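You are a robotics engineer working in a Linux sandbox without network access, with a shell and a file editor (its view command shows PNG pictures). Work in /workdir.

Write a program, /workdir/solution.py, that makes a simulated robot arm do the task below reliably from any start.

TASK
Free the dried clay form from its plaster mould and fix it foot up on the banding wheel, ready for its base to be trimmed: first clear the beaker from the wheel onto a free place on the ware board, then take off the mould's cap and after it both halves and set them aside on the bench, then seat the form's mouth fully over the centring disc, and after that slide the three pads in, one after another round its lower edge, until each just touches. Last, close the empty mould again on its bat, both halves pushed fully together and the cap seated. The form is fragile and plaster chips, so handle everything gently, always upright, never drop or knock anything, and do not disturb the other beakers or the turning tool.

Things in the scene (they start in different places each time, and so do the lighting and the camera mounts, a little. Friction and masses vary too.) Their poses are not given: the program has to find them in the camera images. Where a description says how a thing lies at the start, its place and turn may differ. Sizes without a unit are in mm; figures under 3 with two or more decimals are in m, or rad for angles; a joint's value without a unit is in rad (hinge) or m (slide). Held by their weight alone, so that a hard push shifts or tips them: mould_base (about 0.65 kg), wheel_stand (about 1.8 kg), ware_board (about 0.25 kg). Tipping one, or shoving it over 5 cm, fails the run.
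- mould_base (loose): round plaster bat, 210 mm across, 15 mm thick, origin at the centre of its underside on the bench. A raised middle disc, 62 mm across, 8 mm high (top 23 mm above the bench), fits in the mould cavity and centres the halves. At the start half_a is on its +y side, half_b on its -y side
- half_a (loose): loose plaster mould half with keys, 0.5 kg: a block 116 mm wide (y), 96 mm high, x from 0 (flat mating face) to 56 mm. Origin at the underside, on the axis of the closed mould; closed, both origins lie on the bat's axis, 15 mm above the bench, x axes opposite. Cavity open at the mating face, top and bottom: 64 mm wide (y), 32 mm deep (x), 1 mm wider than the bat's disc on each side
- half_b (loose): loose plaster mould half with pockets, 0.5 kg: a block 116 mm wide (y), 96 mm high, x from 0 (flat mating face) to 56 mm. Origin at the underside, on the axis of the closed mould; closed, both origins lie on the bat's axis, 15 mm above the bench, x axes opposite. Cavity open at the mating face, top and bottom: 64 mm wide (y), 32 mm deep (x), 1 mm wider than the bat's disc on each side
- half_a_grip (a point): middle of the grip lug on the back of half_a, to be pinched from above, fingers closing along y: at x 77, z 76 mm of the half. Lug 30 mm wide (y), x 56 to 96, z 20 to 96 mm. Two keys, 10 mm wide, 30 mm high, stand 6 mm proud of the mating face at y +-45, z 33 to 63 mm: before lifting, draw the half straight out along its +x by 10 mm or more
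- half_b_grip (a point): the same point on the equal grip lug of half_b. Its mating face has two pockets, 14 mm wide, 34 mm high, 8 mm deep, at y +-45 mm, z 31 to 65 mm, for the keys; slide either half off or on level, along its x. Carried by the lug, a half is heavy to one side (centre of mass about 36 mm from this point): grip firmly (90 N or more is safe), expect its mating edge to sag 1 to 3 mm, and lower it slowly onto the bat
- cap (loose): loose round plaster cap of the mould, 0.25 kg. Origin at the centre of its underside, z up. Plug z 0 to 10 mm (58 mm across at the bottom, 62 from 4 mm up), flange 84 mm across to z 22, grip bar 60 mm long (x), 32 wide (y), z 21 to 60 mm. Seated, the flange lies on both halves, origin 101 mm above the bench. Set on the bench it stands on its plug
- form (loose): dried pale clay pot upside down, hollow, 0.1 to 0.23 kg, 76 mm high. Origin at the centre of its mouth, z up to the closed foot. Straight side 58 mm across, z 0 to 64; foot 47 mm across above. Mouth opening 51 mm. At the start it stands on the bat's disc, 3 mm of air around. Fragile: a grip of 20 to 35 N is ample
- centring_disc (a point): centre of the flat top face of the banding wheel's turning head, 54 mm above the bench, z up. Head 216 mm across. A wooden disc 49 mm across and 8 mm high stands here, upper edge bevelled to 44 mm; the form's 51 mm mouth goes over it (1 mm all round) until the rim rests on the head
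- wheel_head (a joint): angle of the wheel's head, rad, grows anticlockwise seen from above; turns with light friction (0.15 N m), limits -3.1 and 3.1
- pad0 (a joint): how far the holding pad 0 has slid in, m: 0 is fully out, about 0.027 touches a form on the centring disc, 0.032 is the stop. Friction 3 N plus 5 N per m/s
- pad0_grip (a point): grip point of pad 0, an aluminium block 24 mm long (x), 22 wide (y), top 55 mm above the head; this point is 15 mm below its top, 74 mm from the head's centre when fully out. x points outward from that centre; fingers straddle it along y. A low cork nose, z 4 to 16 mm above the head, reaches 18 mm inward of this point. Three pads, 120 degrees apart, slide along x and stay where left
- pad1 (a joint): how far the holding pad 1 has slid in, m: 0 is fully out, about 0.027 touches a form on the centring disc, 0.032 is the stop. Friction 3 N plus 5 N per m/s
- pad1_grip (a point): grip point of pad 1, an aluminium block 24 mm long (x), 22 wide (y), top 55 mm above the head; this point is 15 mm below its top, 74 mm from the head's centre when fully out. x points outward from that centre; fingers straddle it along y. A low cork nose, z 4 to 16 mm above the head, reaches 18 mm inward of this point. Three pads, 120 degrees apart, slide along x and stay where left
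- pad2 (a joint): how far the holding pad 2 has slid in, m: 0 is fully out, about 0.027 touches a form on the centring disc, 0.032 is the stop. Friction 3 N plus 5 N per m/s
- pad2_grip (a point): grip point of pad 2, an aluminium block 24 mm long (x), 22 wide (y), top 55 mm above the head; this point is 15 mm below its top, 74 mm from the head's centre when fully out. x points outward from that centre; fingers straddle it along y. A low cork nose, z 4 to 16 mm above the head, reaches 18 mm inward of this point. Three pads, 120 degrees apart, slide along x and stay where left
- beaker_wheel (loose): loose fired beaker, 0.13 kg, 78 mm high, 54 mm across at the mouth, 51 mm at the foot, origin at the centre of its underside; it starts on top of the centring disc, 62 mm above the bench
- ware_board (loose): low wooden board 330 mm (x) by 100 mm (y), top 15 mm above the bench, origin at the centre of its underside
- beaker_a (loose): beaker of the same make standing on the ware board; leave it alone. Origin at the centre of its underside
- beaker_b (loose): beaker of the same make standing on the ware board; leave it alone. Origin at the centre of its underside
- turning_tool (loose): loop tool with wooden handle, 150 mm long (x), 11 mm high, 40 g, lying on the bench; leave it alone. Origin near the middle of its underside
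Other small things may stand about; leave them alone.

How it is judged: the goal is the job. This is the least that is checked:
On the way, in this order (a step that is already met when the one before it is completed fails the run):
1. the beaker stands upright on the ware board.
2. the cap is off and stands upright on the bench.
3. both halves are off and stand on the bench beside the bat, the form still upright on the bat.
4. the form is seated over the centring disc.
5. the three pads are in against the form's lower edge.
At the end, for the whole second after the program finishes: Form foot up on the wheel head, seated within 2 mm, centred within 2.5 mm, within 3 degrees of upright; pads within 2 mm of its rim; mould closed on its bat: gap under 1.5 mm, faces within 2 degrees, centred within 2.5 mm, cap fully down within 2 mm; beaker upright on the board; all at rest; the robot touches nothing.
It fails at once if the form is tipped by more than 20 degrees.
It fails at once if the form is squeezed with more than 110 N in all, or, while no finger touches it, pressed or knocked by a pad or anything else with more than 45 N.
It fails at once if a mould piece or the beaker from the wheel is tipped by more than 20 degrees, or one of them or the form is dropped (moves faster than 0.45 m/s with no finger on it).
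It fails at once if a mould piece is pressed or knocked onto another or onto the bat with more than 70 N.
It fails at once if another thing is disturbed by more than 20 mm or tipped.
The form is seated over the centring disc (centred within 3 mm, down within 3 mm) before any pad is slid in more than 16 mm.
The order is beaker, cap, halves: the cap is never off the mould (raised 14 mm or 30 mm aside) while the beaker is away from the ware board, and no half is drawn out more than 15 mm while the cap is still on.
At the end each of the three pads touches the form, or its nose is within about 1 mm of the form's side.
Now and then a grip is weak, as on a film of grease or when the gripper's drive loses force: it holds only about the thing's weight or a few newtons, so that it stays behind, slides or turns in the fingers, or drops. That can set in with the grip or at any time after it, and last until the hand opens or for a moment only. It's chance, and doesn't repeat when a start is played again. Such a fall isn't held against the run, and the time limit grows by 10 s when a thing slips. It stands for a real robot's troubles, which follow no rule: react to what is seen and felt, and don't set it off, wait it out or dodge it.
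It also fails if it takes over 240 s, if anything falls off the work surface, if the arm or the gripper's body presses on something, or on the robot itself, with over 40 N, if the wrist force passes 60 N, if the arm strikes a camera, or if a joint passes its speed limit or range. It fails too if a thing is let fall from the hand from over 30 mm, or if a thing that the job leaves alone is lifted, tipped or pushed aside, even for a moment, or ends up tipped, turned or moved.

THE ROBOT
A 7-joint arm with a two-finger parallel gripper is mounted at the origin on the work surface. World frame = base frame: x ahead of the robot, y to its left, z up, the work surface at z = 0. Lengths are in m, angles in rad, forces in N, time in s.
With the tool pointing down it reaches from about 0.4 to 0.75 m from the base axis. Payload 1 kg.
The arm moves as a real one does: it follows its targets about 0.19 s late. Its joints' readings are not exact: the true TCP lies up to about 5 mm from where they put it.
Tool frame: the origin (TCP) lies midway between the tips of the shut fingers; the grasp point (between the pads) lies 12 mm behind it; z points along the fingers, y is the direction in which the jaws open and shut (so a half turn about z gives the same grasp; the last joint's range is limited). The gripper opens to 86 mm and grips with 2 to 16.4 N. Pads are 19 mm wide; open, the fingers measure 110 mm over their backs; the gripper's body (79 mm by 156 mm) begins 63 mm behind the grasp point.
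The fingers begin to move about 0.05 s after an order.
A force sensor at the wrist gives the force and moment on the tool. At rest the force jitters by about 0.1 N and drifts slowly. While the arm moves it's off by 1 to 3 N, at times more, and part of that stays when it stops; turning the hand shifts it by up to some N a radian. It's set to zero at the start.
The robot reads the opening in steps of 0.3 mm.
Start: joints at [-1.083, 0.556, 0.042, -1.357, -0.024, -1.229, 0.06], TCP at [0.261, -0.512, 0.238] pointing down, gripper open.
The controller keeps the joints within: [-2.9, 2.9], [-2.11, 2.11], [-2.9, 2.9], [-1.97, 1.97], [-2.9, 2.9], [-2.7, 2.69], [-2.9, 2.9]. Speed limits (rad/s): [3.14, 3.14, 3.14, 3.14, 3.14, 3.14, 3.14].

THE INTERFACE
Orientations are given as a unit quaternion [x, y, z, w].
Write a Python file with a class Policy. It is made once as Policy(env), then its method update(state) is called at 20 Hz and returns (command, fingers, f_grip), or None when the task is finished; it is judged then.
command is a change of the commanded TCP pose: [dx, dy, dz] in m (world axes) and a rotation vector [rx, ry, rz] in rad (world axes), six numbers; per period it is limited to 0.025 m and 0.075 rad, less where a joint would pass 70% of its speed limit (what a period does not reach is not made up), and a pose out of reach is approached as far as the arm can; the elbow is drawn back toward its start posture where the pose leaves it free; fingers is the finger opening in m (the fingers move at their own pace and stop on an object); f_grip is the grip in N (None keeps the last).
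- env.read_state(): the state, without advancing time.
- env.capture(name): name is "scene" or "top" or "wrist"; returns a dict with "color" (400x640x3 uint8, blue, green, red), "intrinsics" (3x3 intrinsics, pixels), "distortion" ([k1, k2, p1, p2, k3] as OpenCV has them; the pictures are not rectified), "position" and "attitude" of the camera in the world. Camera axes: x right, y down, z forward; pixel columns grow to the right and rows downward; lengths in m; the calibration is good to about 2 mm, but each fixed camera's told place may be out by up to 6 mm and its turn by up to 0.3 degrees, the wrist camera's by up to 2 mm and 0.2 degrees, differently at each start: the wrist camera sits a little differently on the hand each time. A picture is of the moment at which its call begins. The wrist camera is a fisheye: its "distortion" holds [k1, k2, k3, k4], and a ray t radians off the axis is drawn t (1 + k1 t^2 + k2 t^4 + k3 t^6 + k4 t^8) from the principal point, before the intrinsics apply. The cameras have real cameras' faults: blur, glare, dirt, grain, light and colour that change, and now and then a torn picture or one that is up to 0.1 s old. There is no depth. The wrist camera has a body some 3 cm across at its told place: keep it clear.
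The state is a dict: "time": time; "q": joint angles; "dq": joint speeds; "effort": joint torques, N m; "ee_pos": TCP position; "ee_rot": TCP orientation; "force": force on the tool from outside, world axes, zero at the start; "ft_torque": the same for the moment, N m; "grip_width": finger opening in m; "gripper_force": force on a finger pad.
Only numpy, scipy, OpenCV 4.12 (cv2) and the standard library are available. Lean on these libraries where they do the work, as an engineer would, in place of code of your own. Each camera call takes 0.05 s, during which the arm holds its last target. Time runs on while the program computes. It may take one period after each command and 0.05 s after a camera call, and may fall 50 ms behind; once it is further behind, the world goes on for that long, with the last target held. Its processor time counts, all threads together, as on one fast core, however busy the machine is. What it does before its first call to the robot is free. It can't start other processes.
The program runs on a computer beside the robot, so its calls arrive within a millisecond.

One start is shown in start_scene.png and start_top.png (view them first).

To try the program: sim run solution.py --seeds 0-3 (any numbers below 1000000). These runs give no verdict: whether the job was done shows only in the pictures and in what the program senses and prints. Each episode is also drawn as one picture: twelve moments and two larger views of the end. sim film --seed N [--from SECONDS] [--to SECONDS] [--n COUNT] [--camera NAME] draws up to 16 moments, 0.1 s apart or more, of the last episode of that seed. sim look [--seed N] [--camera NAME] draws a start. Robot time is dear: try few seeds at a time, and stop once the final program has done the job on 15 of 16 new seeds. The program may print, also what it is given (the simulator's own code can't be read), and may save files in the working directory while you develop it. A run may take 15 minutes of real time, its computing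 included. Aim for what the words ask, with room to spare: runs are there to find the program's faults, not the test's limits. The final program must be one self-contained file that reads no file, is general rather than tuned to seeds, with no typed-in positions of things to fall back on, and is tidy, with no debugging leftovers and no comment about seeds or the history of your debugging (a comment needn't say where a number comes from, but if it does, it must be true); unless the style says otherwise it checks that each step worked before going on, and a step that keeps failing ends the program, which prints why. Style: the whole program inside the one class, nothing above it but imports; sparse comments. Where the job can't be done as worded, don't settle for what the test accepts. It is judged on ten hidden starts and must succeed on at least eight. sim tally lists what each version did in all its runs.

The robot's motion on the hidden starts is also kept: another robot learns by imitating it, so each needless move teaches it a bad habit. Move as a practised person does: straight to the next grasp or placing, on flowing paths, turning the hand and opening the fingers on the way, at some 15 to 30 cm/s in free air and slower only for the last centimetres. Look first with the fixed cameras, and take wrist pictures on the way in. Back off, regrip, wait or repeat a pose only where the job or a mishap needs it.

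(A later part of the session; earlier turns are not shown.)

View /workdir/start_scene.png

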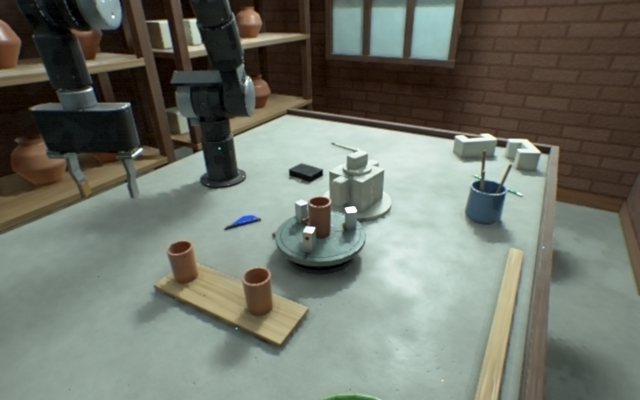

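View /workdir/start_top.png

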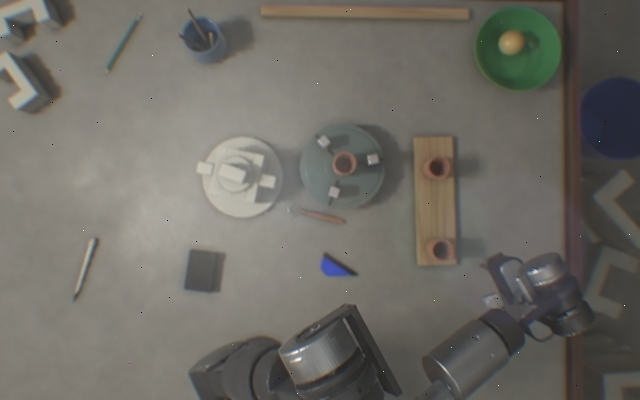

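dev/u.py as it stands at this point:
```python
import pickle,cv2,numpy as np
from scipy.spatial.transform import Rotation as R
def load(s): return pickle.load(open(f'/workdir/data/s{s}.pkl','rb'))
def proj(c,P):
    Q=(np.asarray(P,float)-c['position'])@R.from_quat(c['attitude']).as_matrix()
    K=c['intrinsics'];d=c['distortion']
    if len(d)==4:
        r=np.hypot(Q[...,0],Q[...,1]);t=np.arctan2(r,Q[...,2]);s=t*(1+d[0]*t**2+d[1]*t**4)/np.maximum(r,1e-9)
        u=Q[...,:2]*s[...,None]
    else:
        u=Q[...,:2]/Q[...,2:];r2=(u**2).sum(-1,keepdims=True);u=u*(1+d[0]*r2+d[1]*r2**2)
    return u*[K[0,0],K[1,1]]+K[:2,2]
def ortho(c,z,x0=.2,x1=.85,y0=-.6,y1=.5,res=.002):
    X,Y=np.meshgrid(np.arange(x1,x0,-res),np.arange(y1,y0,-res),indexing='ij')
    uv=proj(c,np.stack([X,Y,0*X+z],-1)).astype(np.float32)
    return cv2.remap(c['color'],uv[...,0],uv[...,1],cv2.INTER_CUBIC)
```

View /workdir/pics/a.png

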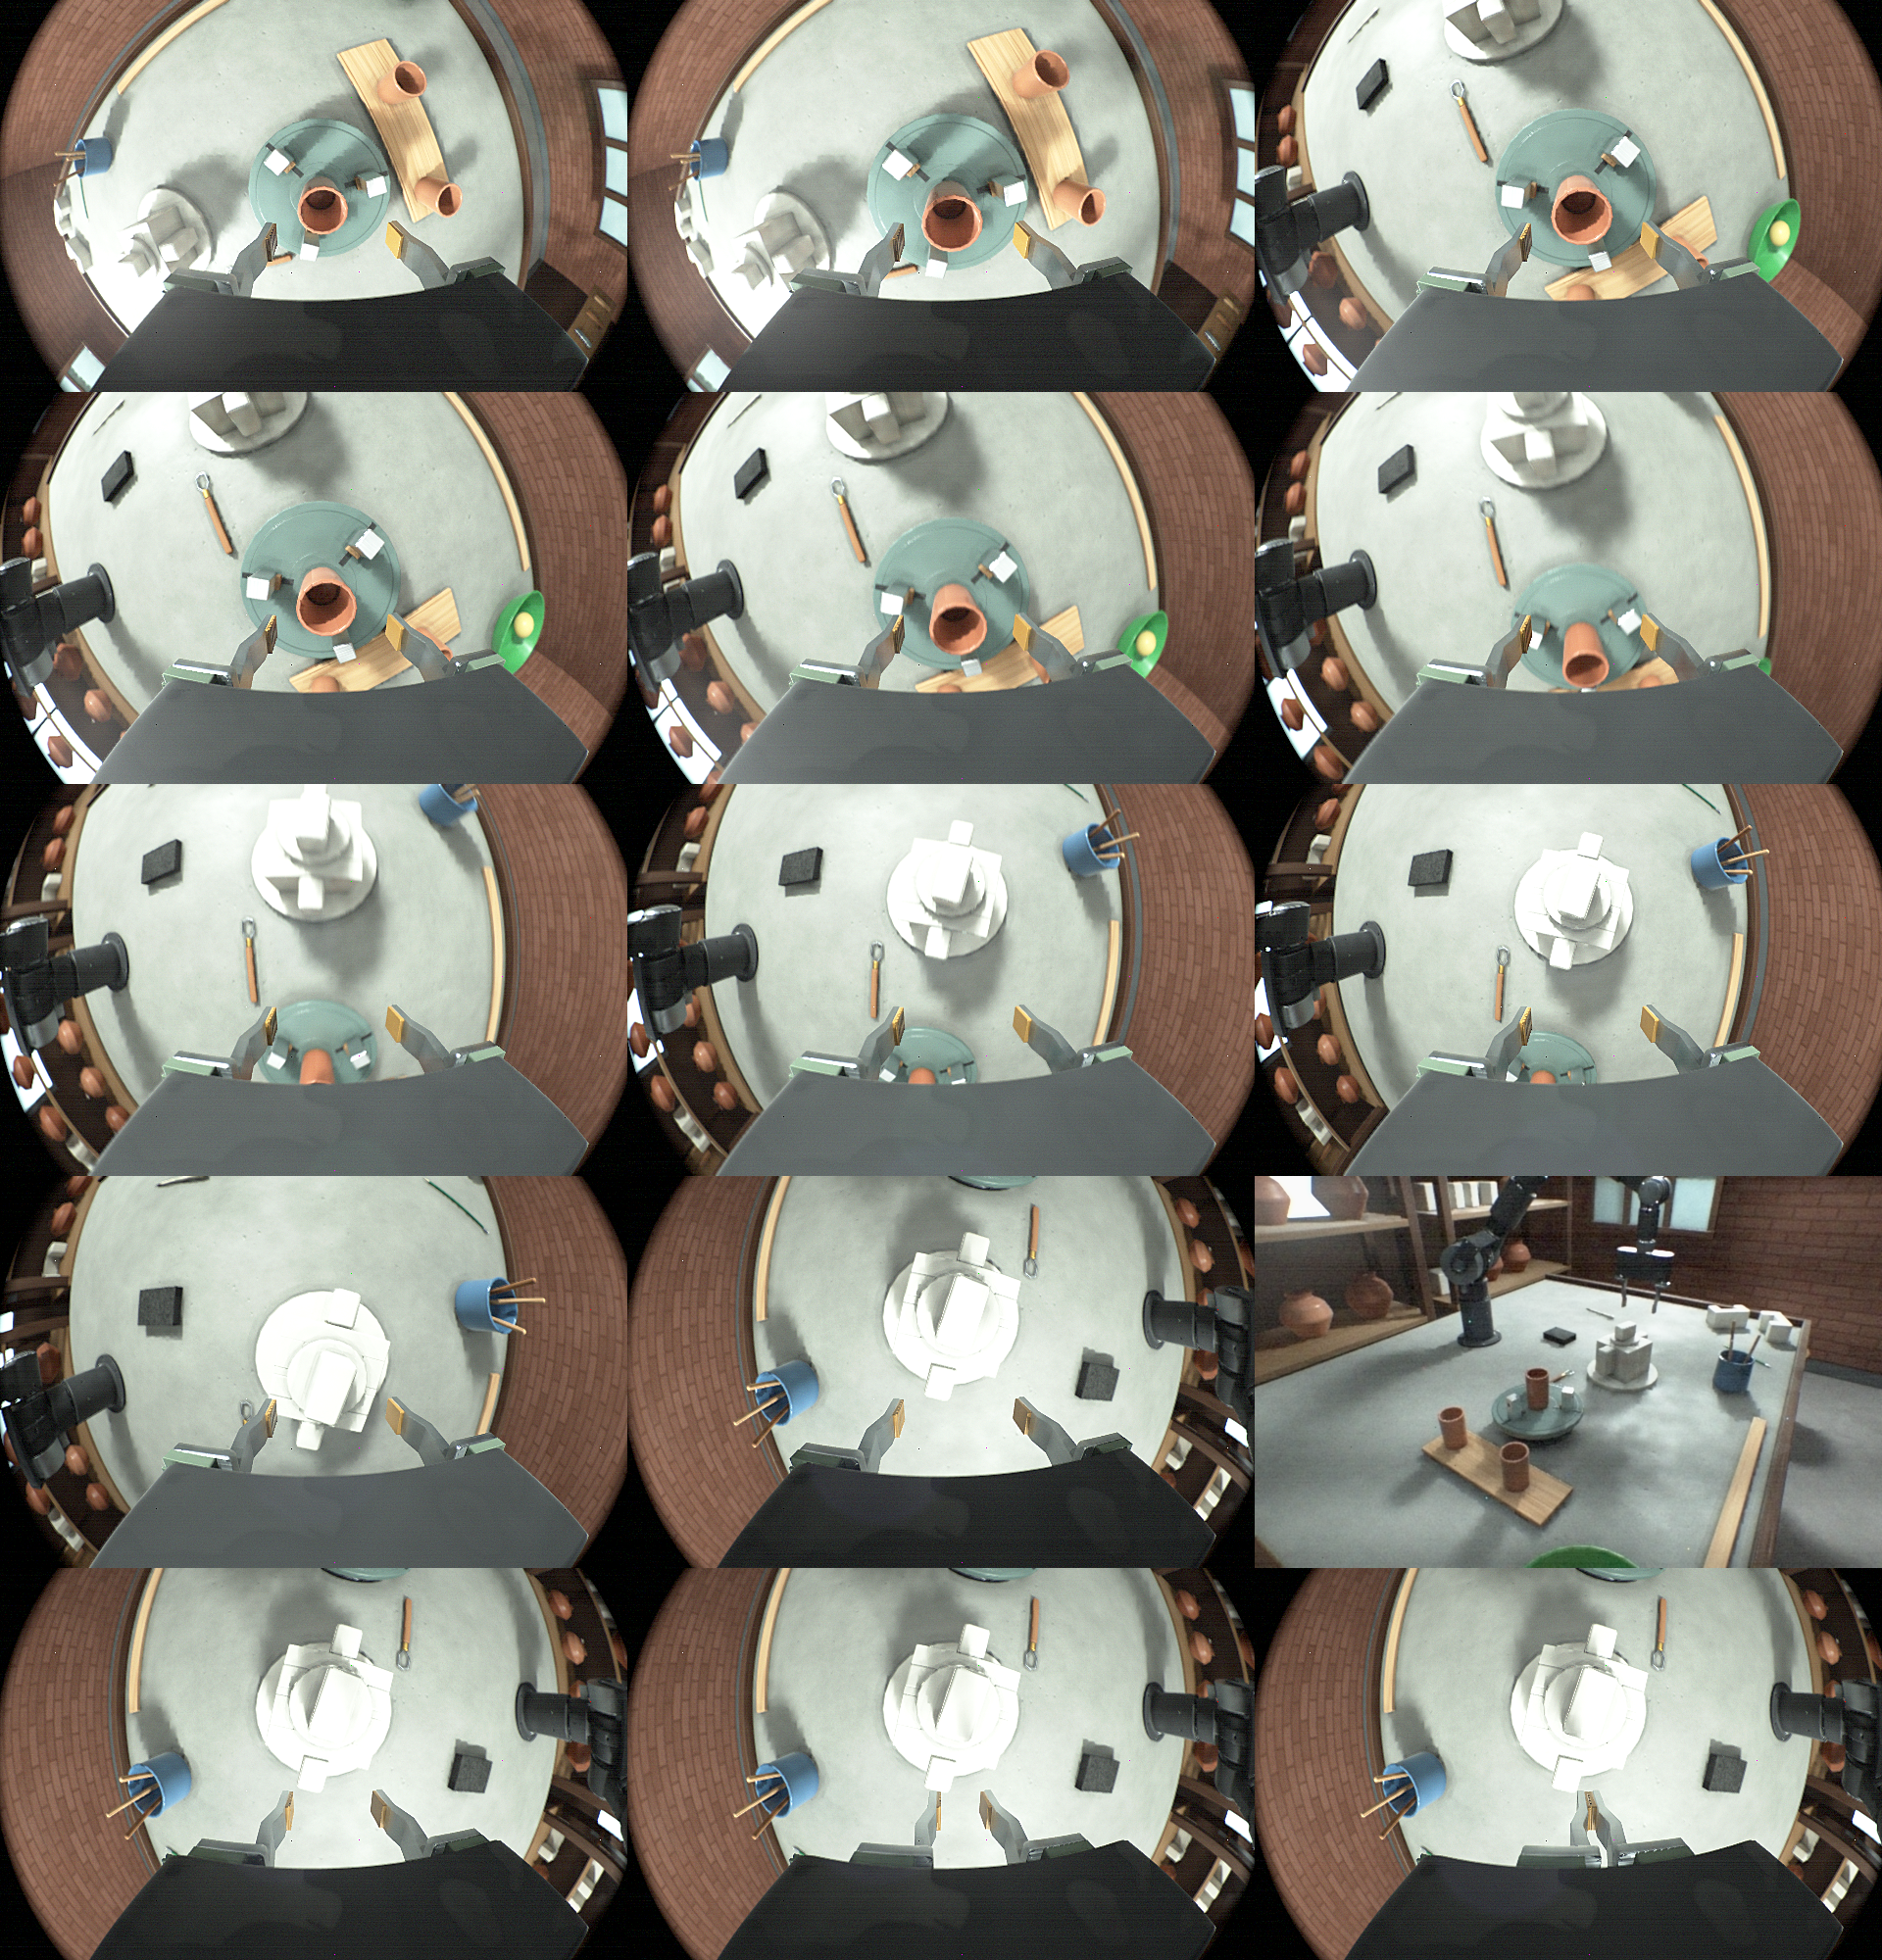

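```bash
cd /workdir/dev; python3 - <<'E'
from u import *
log,pics=pickle.load(open('../data/ex1.pkl','rb'))
def z(im,x,y,w=200,h=160,k=4): return cv2.resize(im[y:y+h,x:x+w],None,fx=k,fy=k,interpolation=cv2.INTER_CUBIC)
def g(im): return (255*(im/255.)**3).astype(np.uint8)
a=[z(pics[1]['color'],230,110),z(g(pics[9]['color']),230,120),z(g(pics[10]['color']),230,70),z(load(1)['scene'][0]['color'],230,110),z(pics[13]['color'],250,170),z(load(11)['wrist'][0]['color'],240,180)]
cv2.imwrite('../pics/a.png',np.vstack([np.hstack(a[i:i+2]) for i in range(0,6,2)]))
a=[z(np.mean([c['color'] for c in load(s)['wrist']],0).astype(np.uint8),220,210,240,100,2) for s in range(20)]
cv2.imwrite('../pics/b.png',np.vstack([np.hstack(a[i:i+4]) for i in range(0,20,4)]))
E
```

View /workdir/pics/a.png

View /workdir/pics/b.png

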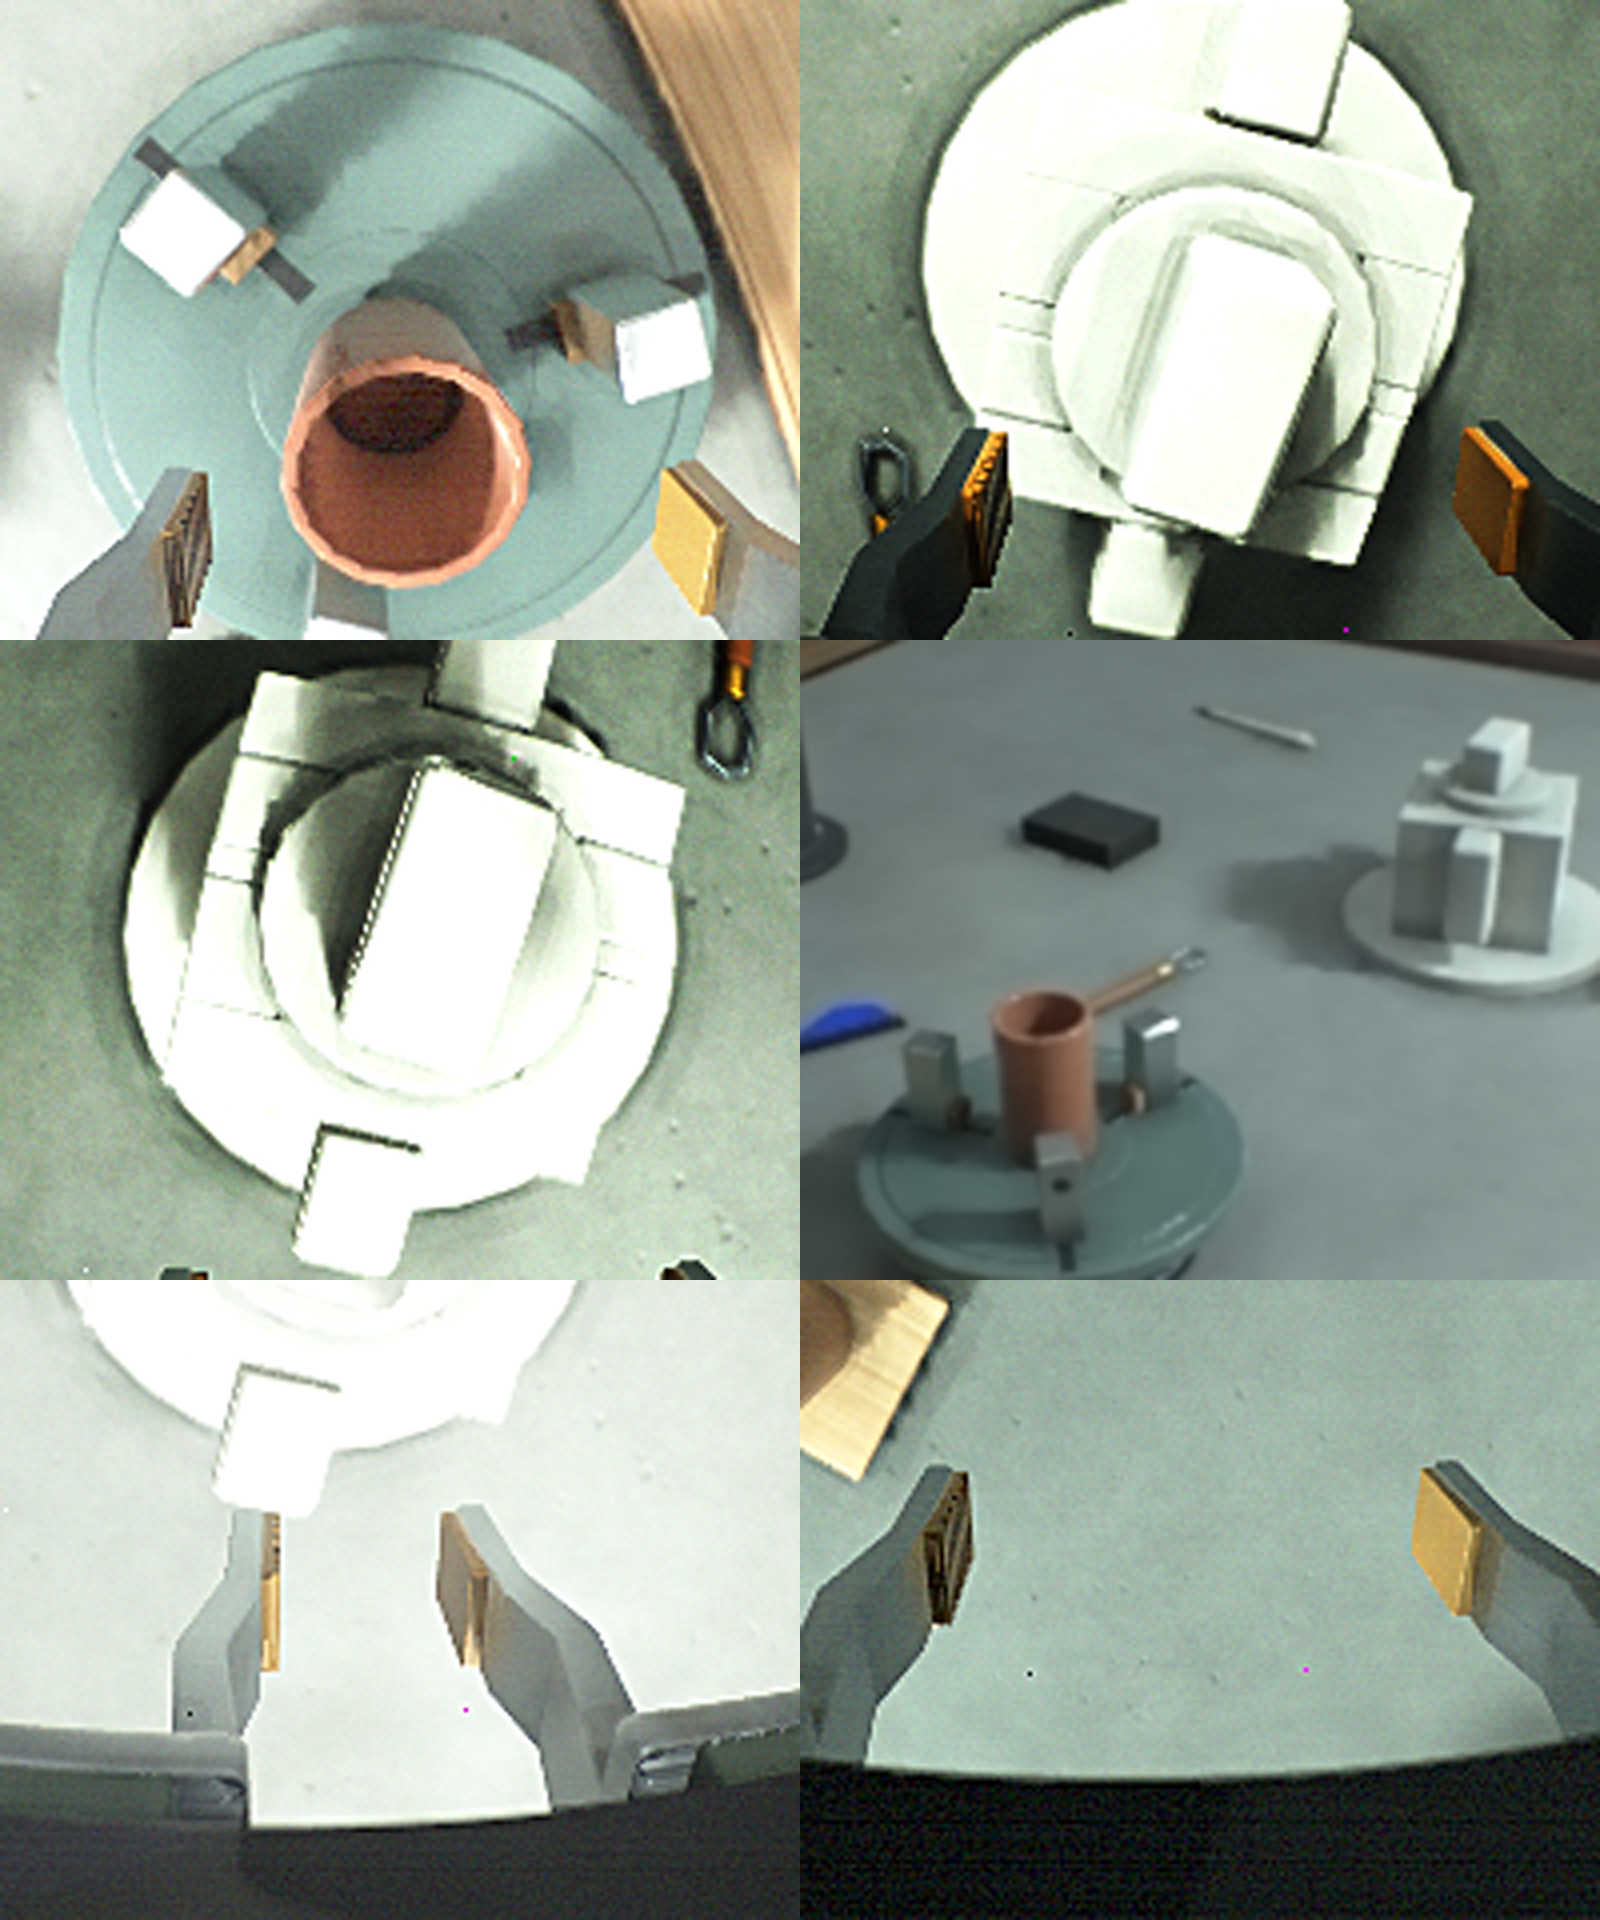

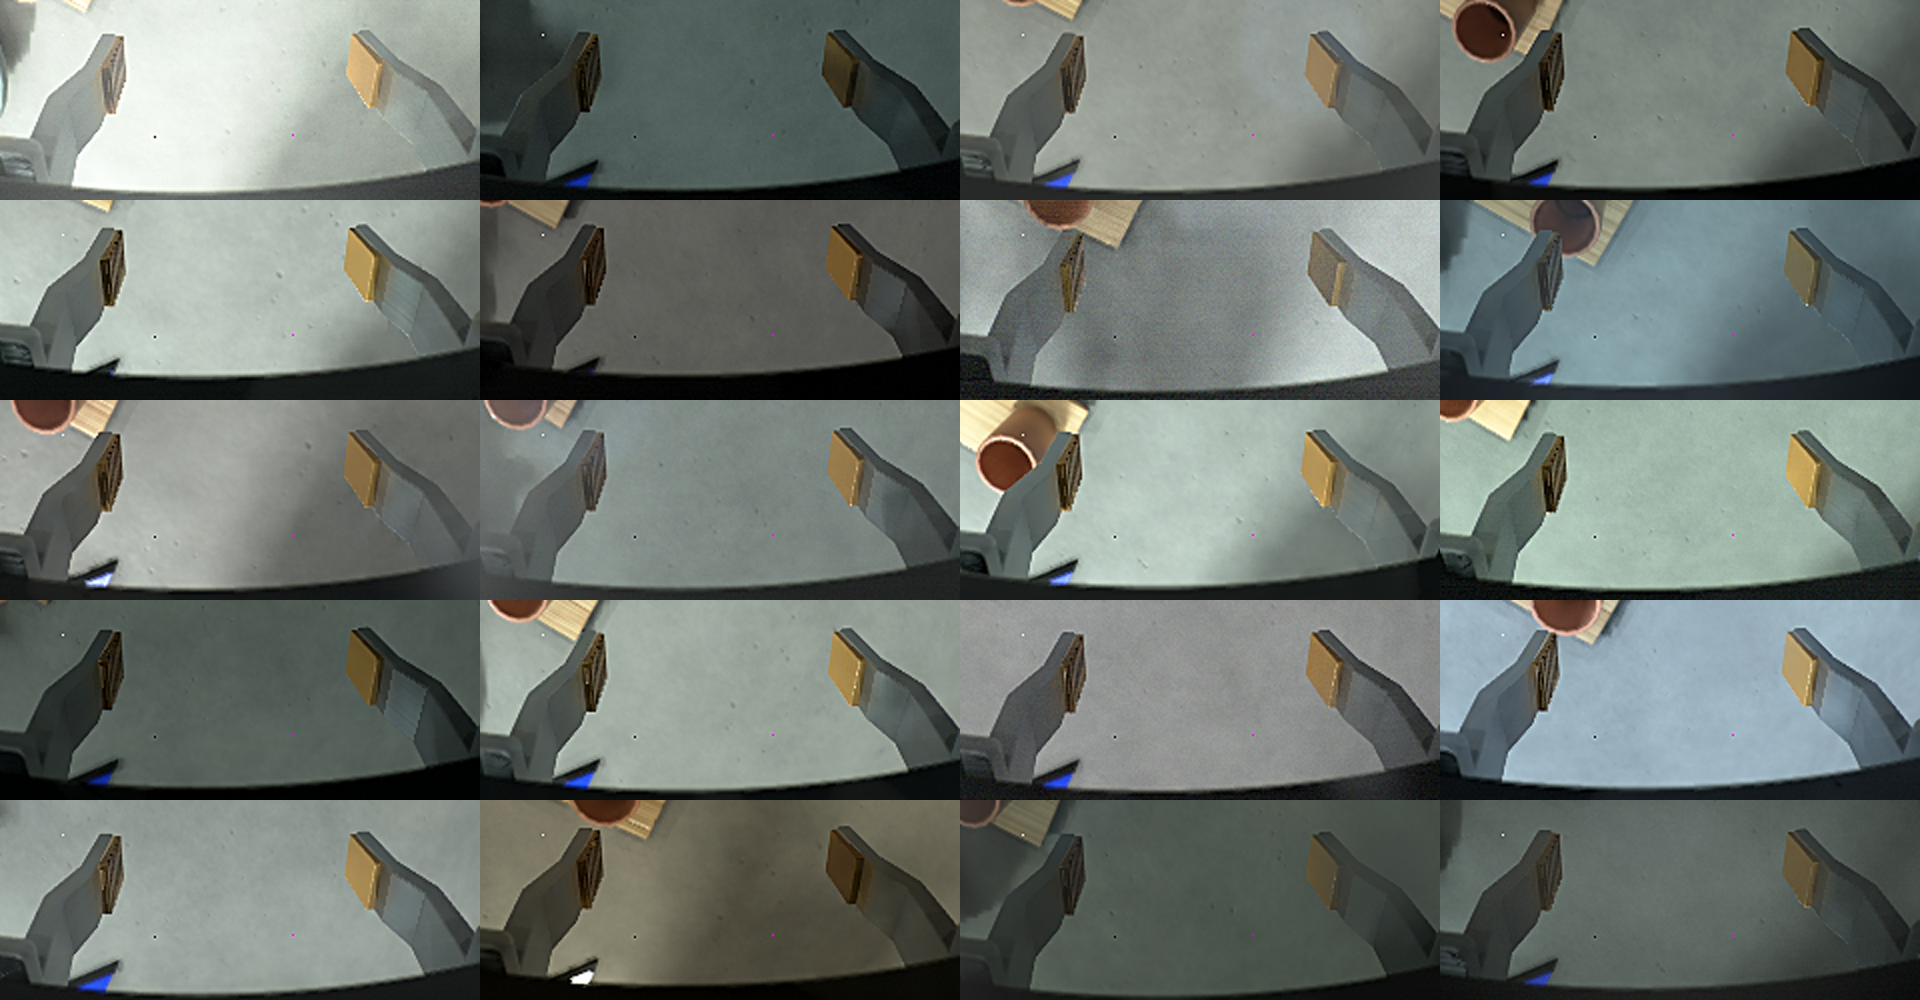

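```bash
cd /workdir/dev; python3 - <<'E'
from u import *
ims=[]
for s in range(20):
    d=load(s); im=np.mean([c['color'] for c in d['wrist']],0); im=im/im[215:225,300:380].mean((0,1))*150; ims.append(im)
st=d['state'];c=d['wrist'][0];Rt=R.from_quat(st['ee_rot'])
k=8
def draw(im,c,st):
    Rt=R.from_quat(st['ee_rot']);w=st['grip_width']/2
    z=cv2.resize(np.clip(im,0,255).astype(np.uint8)[210:320,220:460],None,fx=k,fy=k,interpolation=cv2.INTER_CUBIC)
    def line(a,b,col):
        P=np.linspace(a,b,20); uv=(proj(c,Rt.apply(P)+st['ee_pos'])-[220,210]+.5)*k-.5
        cv2.polylines(z,[uv.round().astype(np.int32)],False,col,1)
    for sg in (1,-1):
        q=[(-.0095,sg*w,0),(.0095,sg*w,0),(.0095,sg*w,-.024),(-.0095,sg*w,-.024)]
        for i in range(4): line(q[i],q[i-1],(0,0,255))
    line((.0395,-.07,-.075),(.0395,.07,-.075),(0,255,0))
    return z
log,pics=pickle.load(open('../data/ex1.pkl','rb'))
cv2.imwrite('../pics/a.png',np.vstack([draw(np.median(ims,0),c,st),draw(pics[13]['color'],pics[13],pics[13]['st'])]))
E
```

View /workdir/pics/a.png

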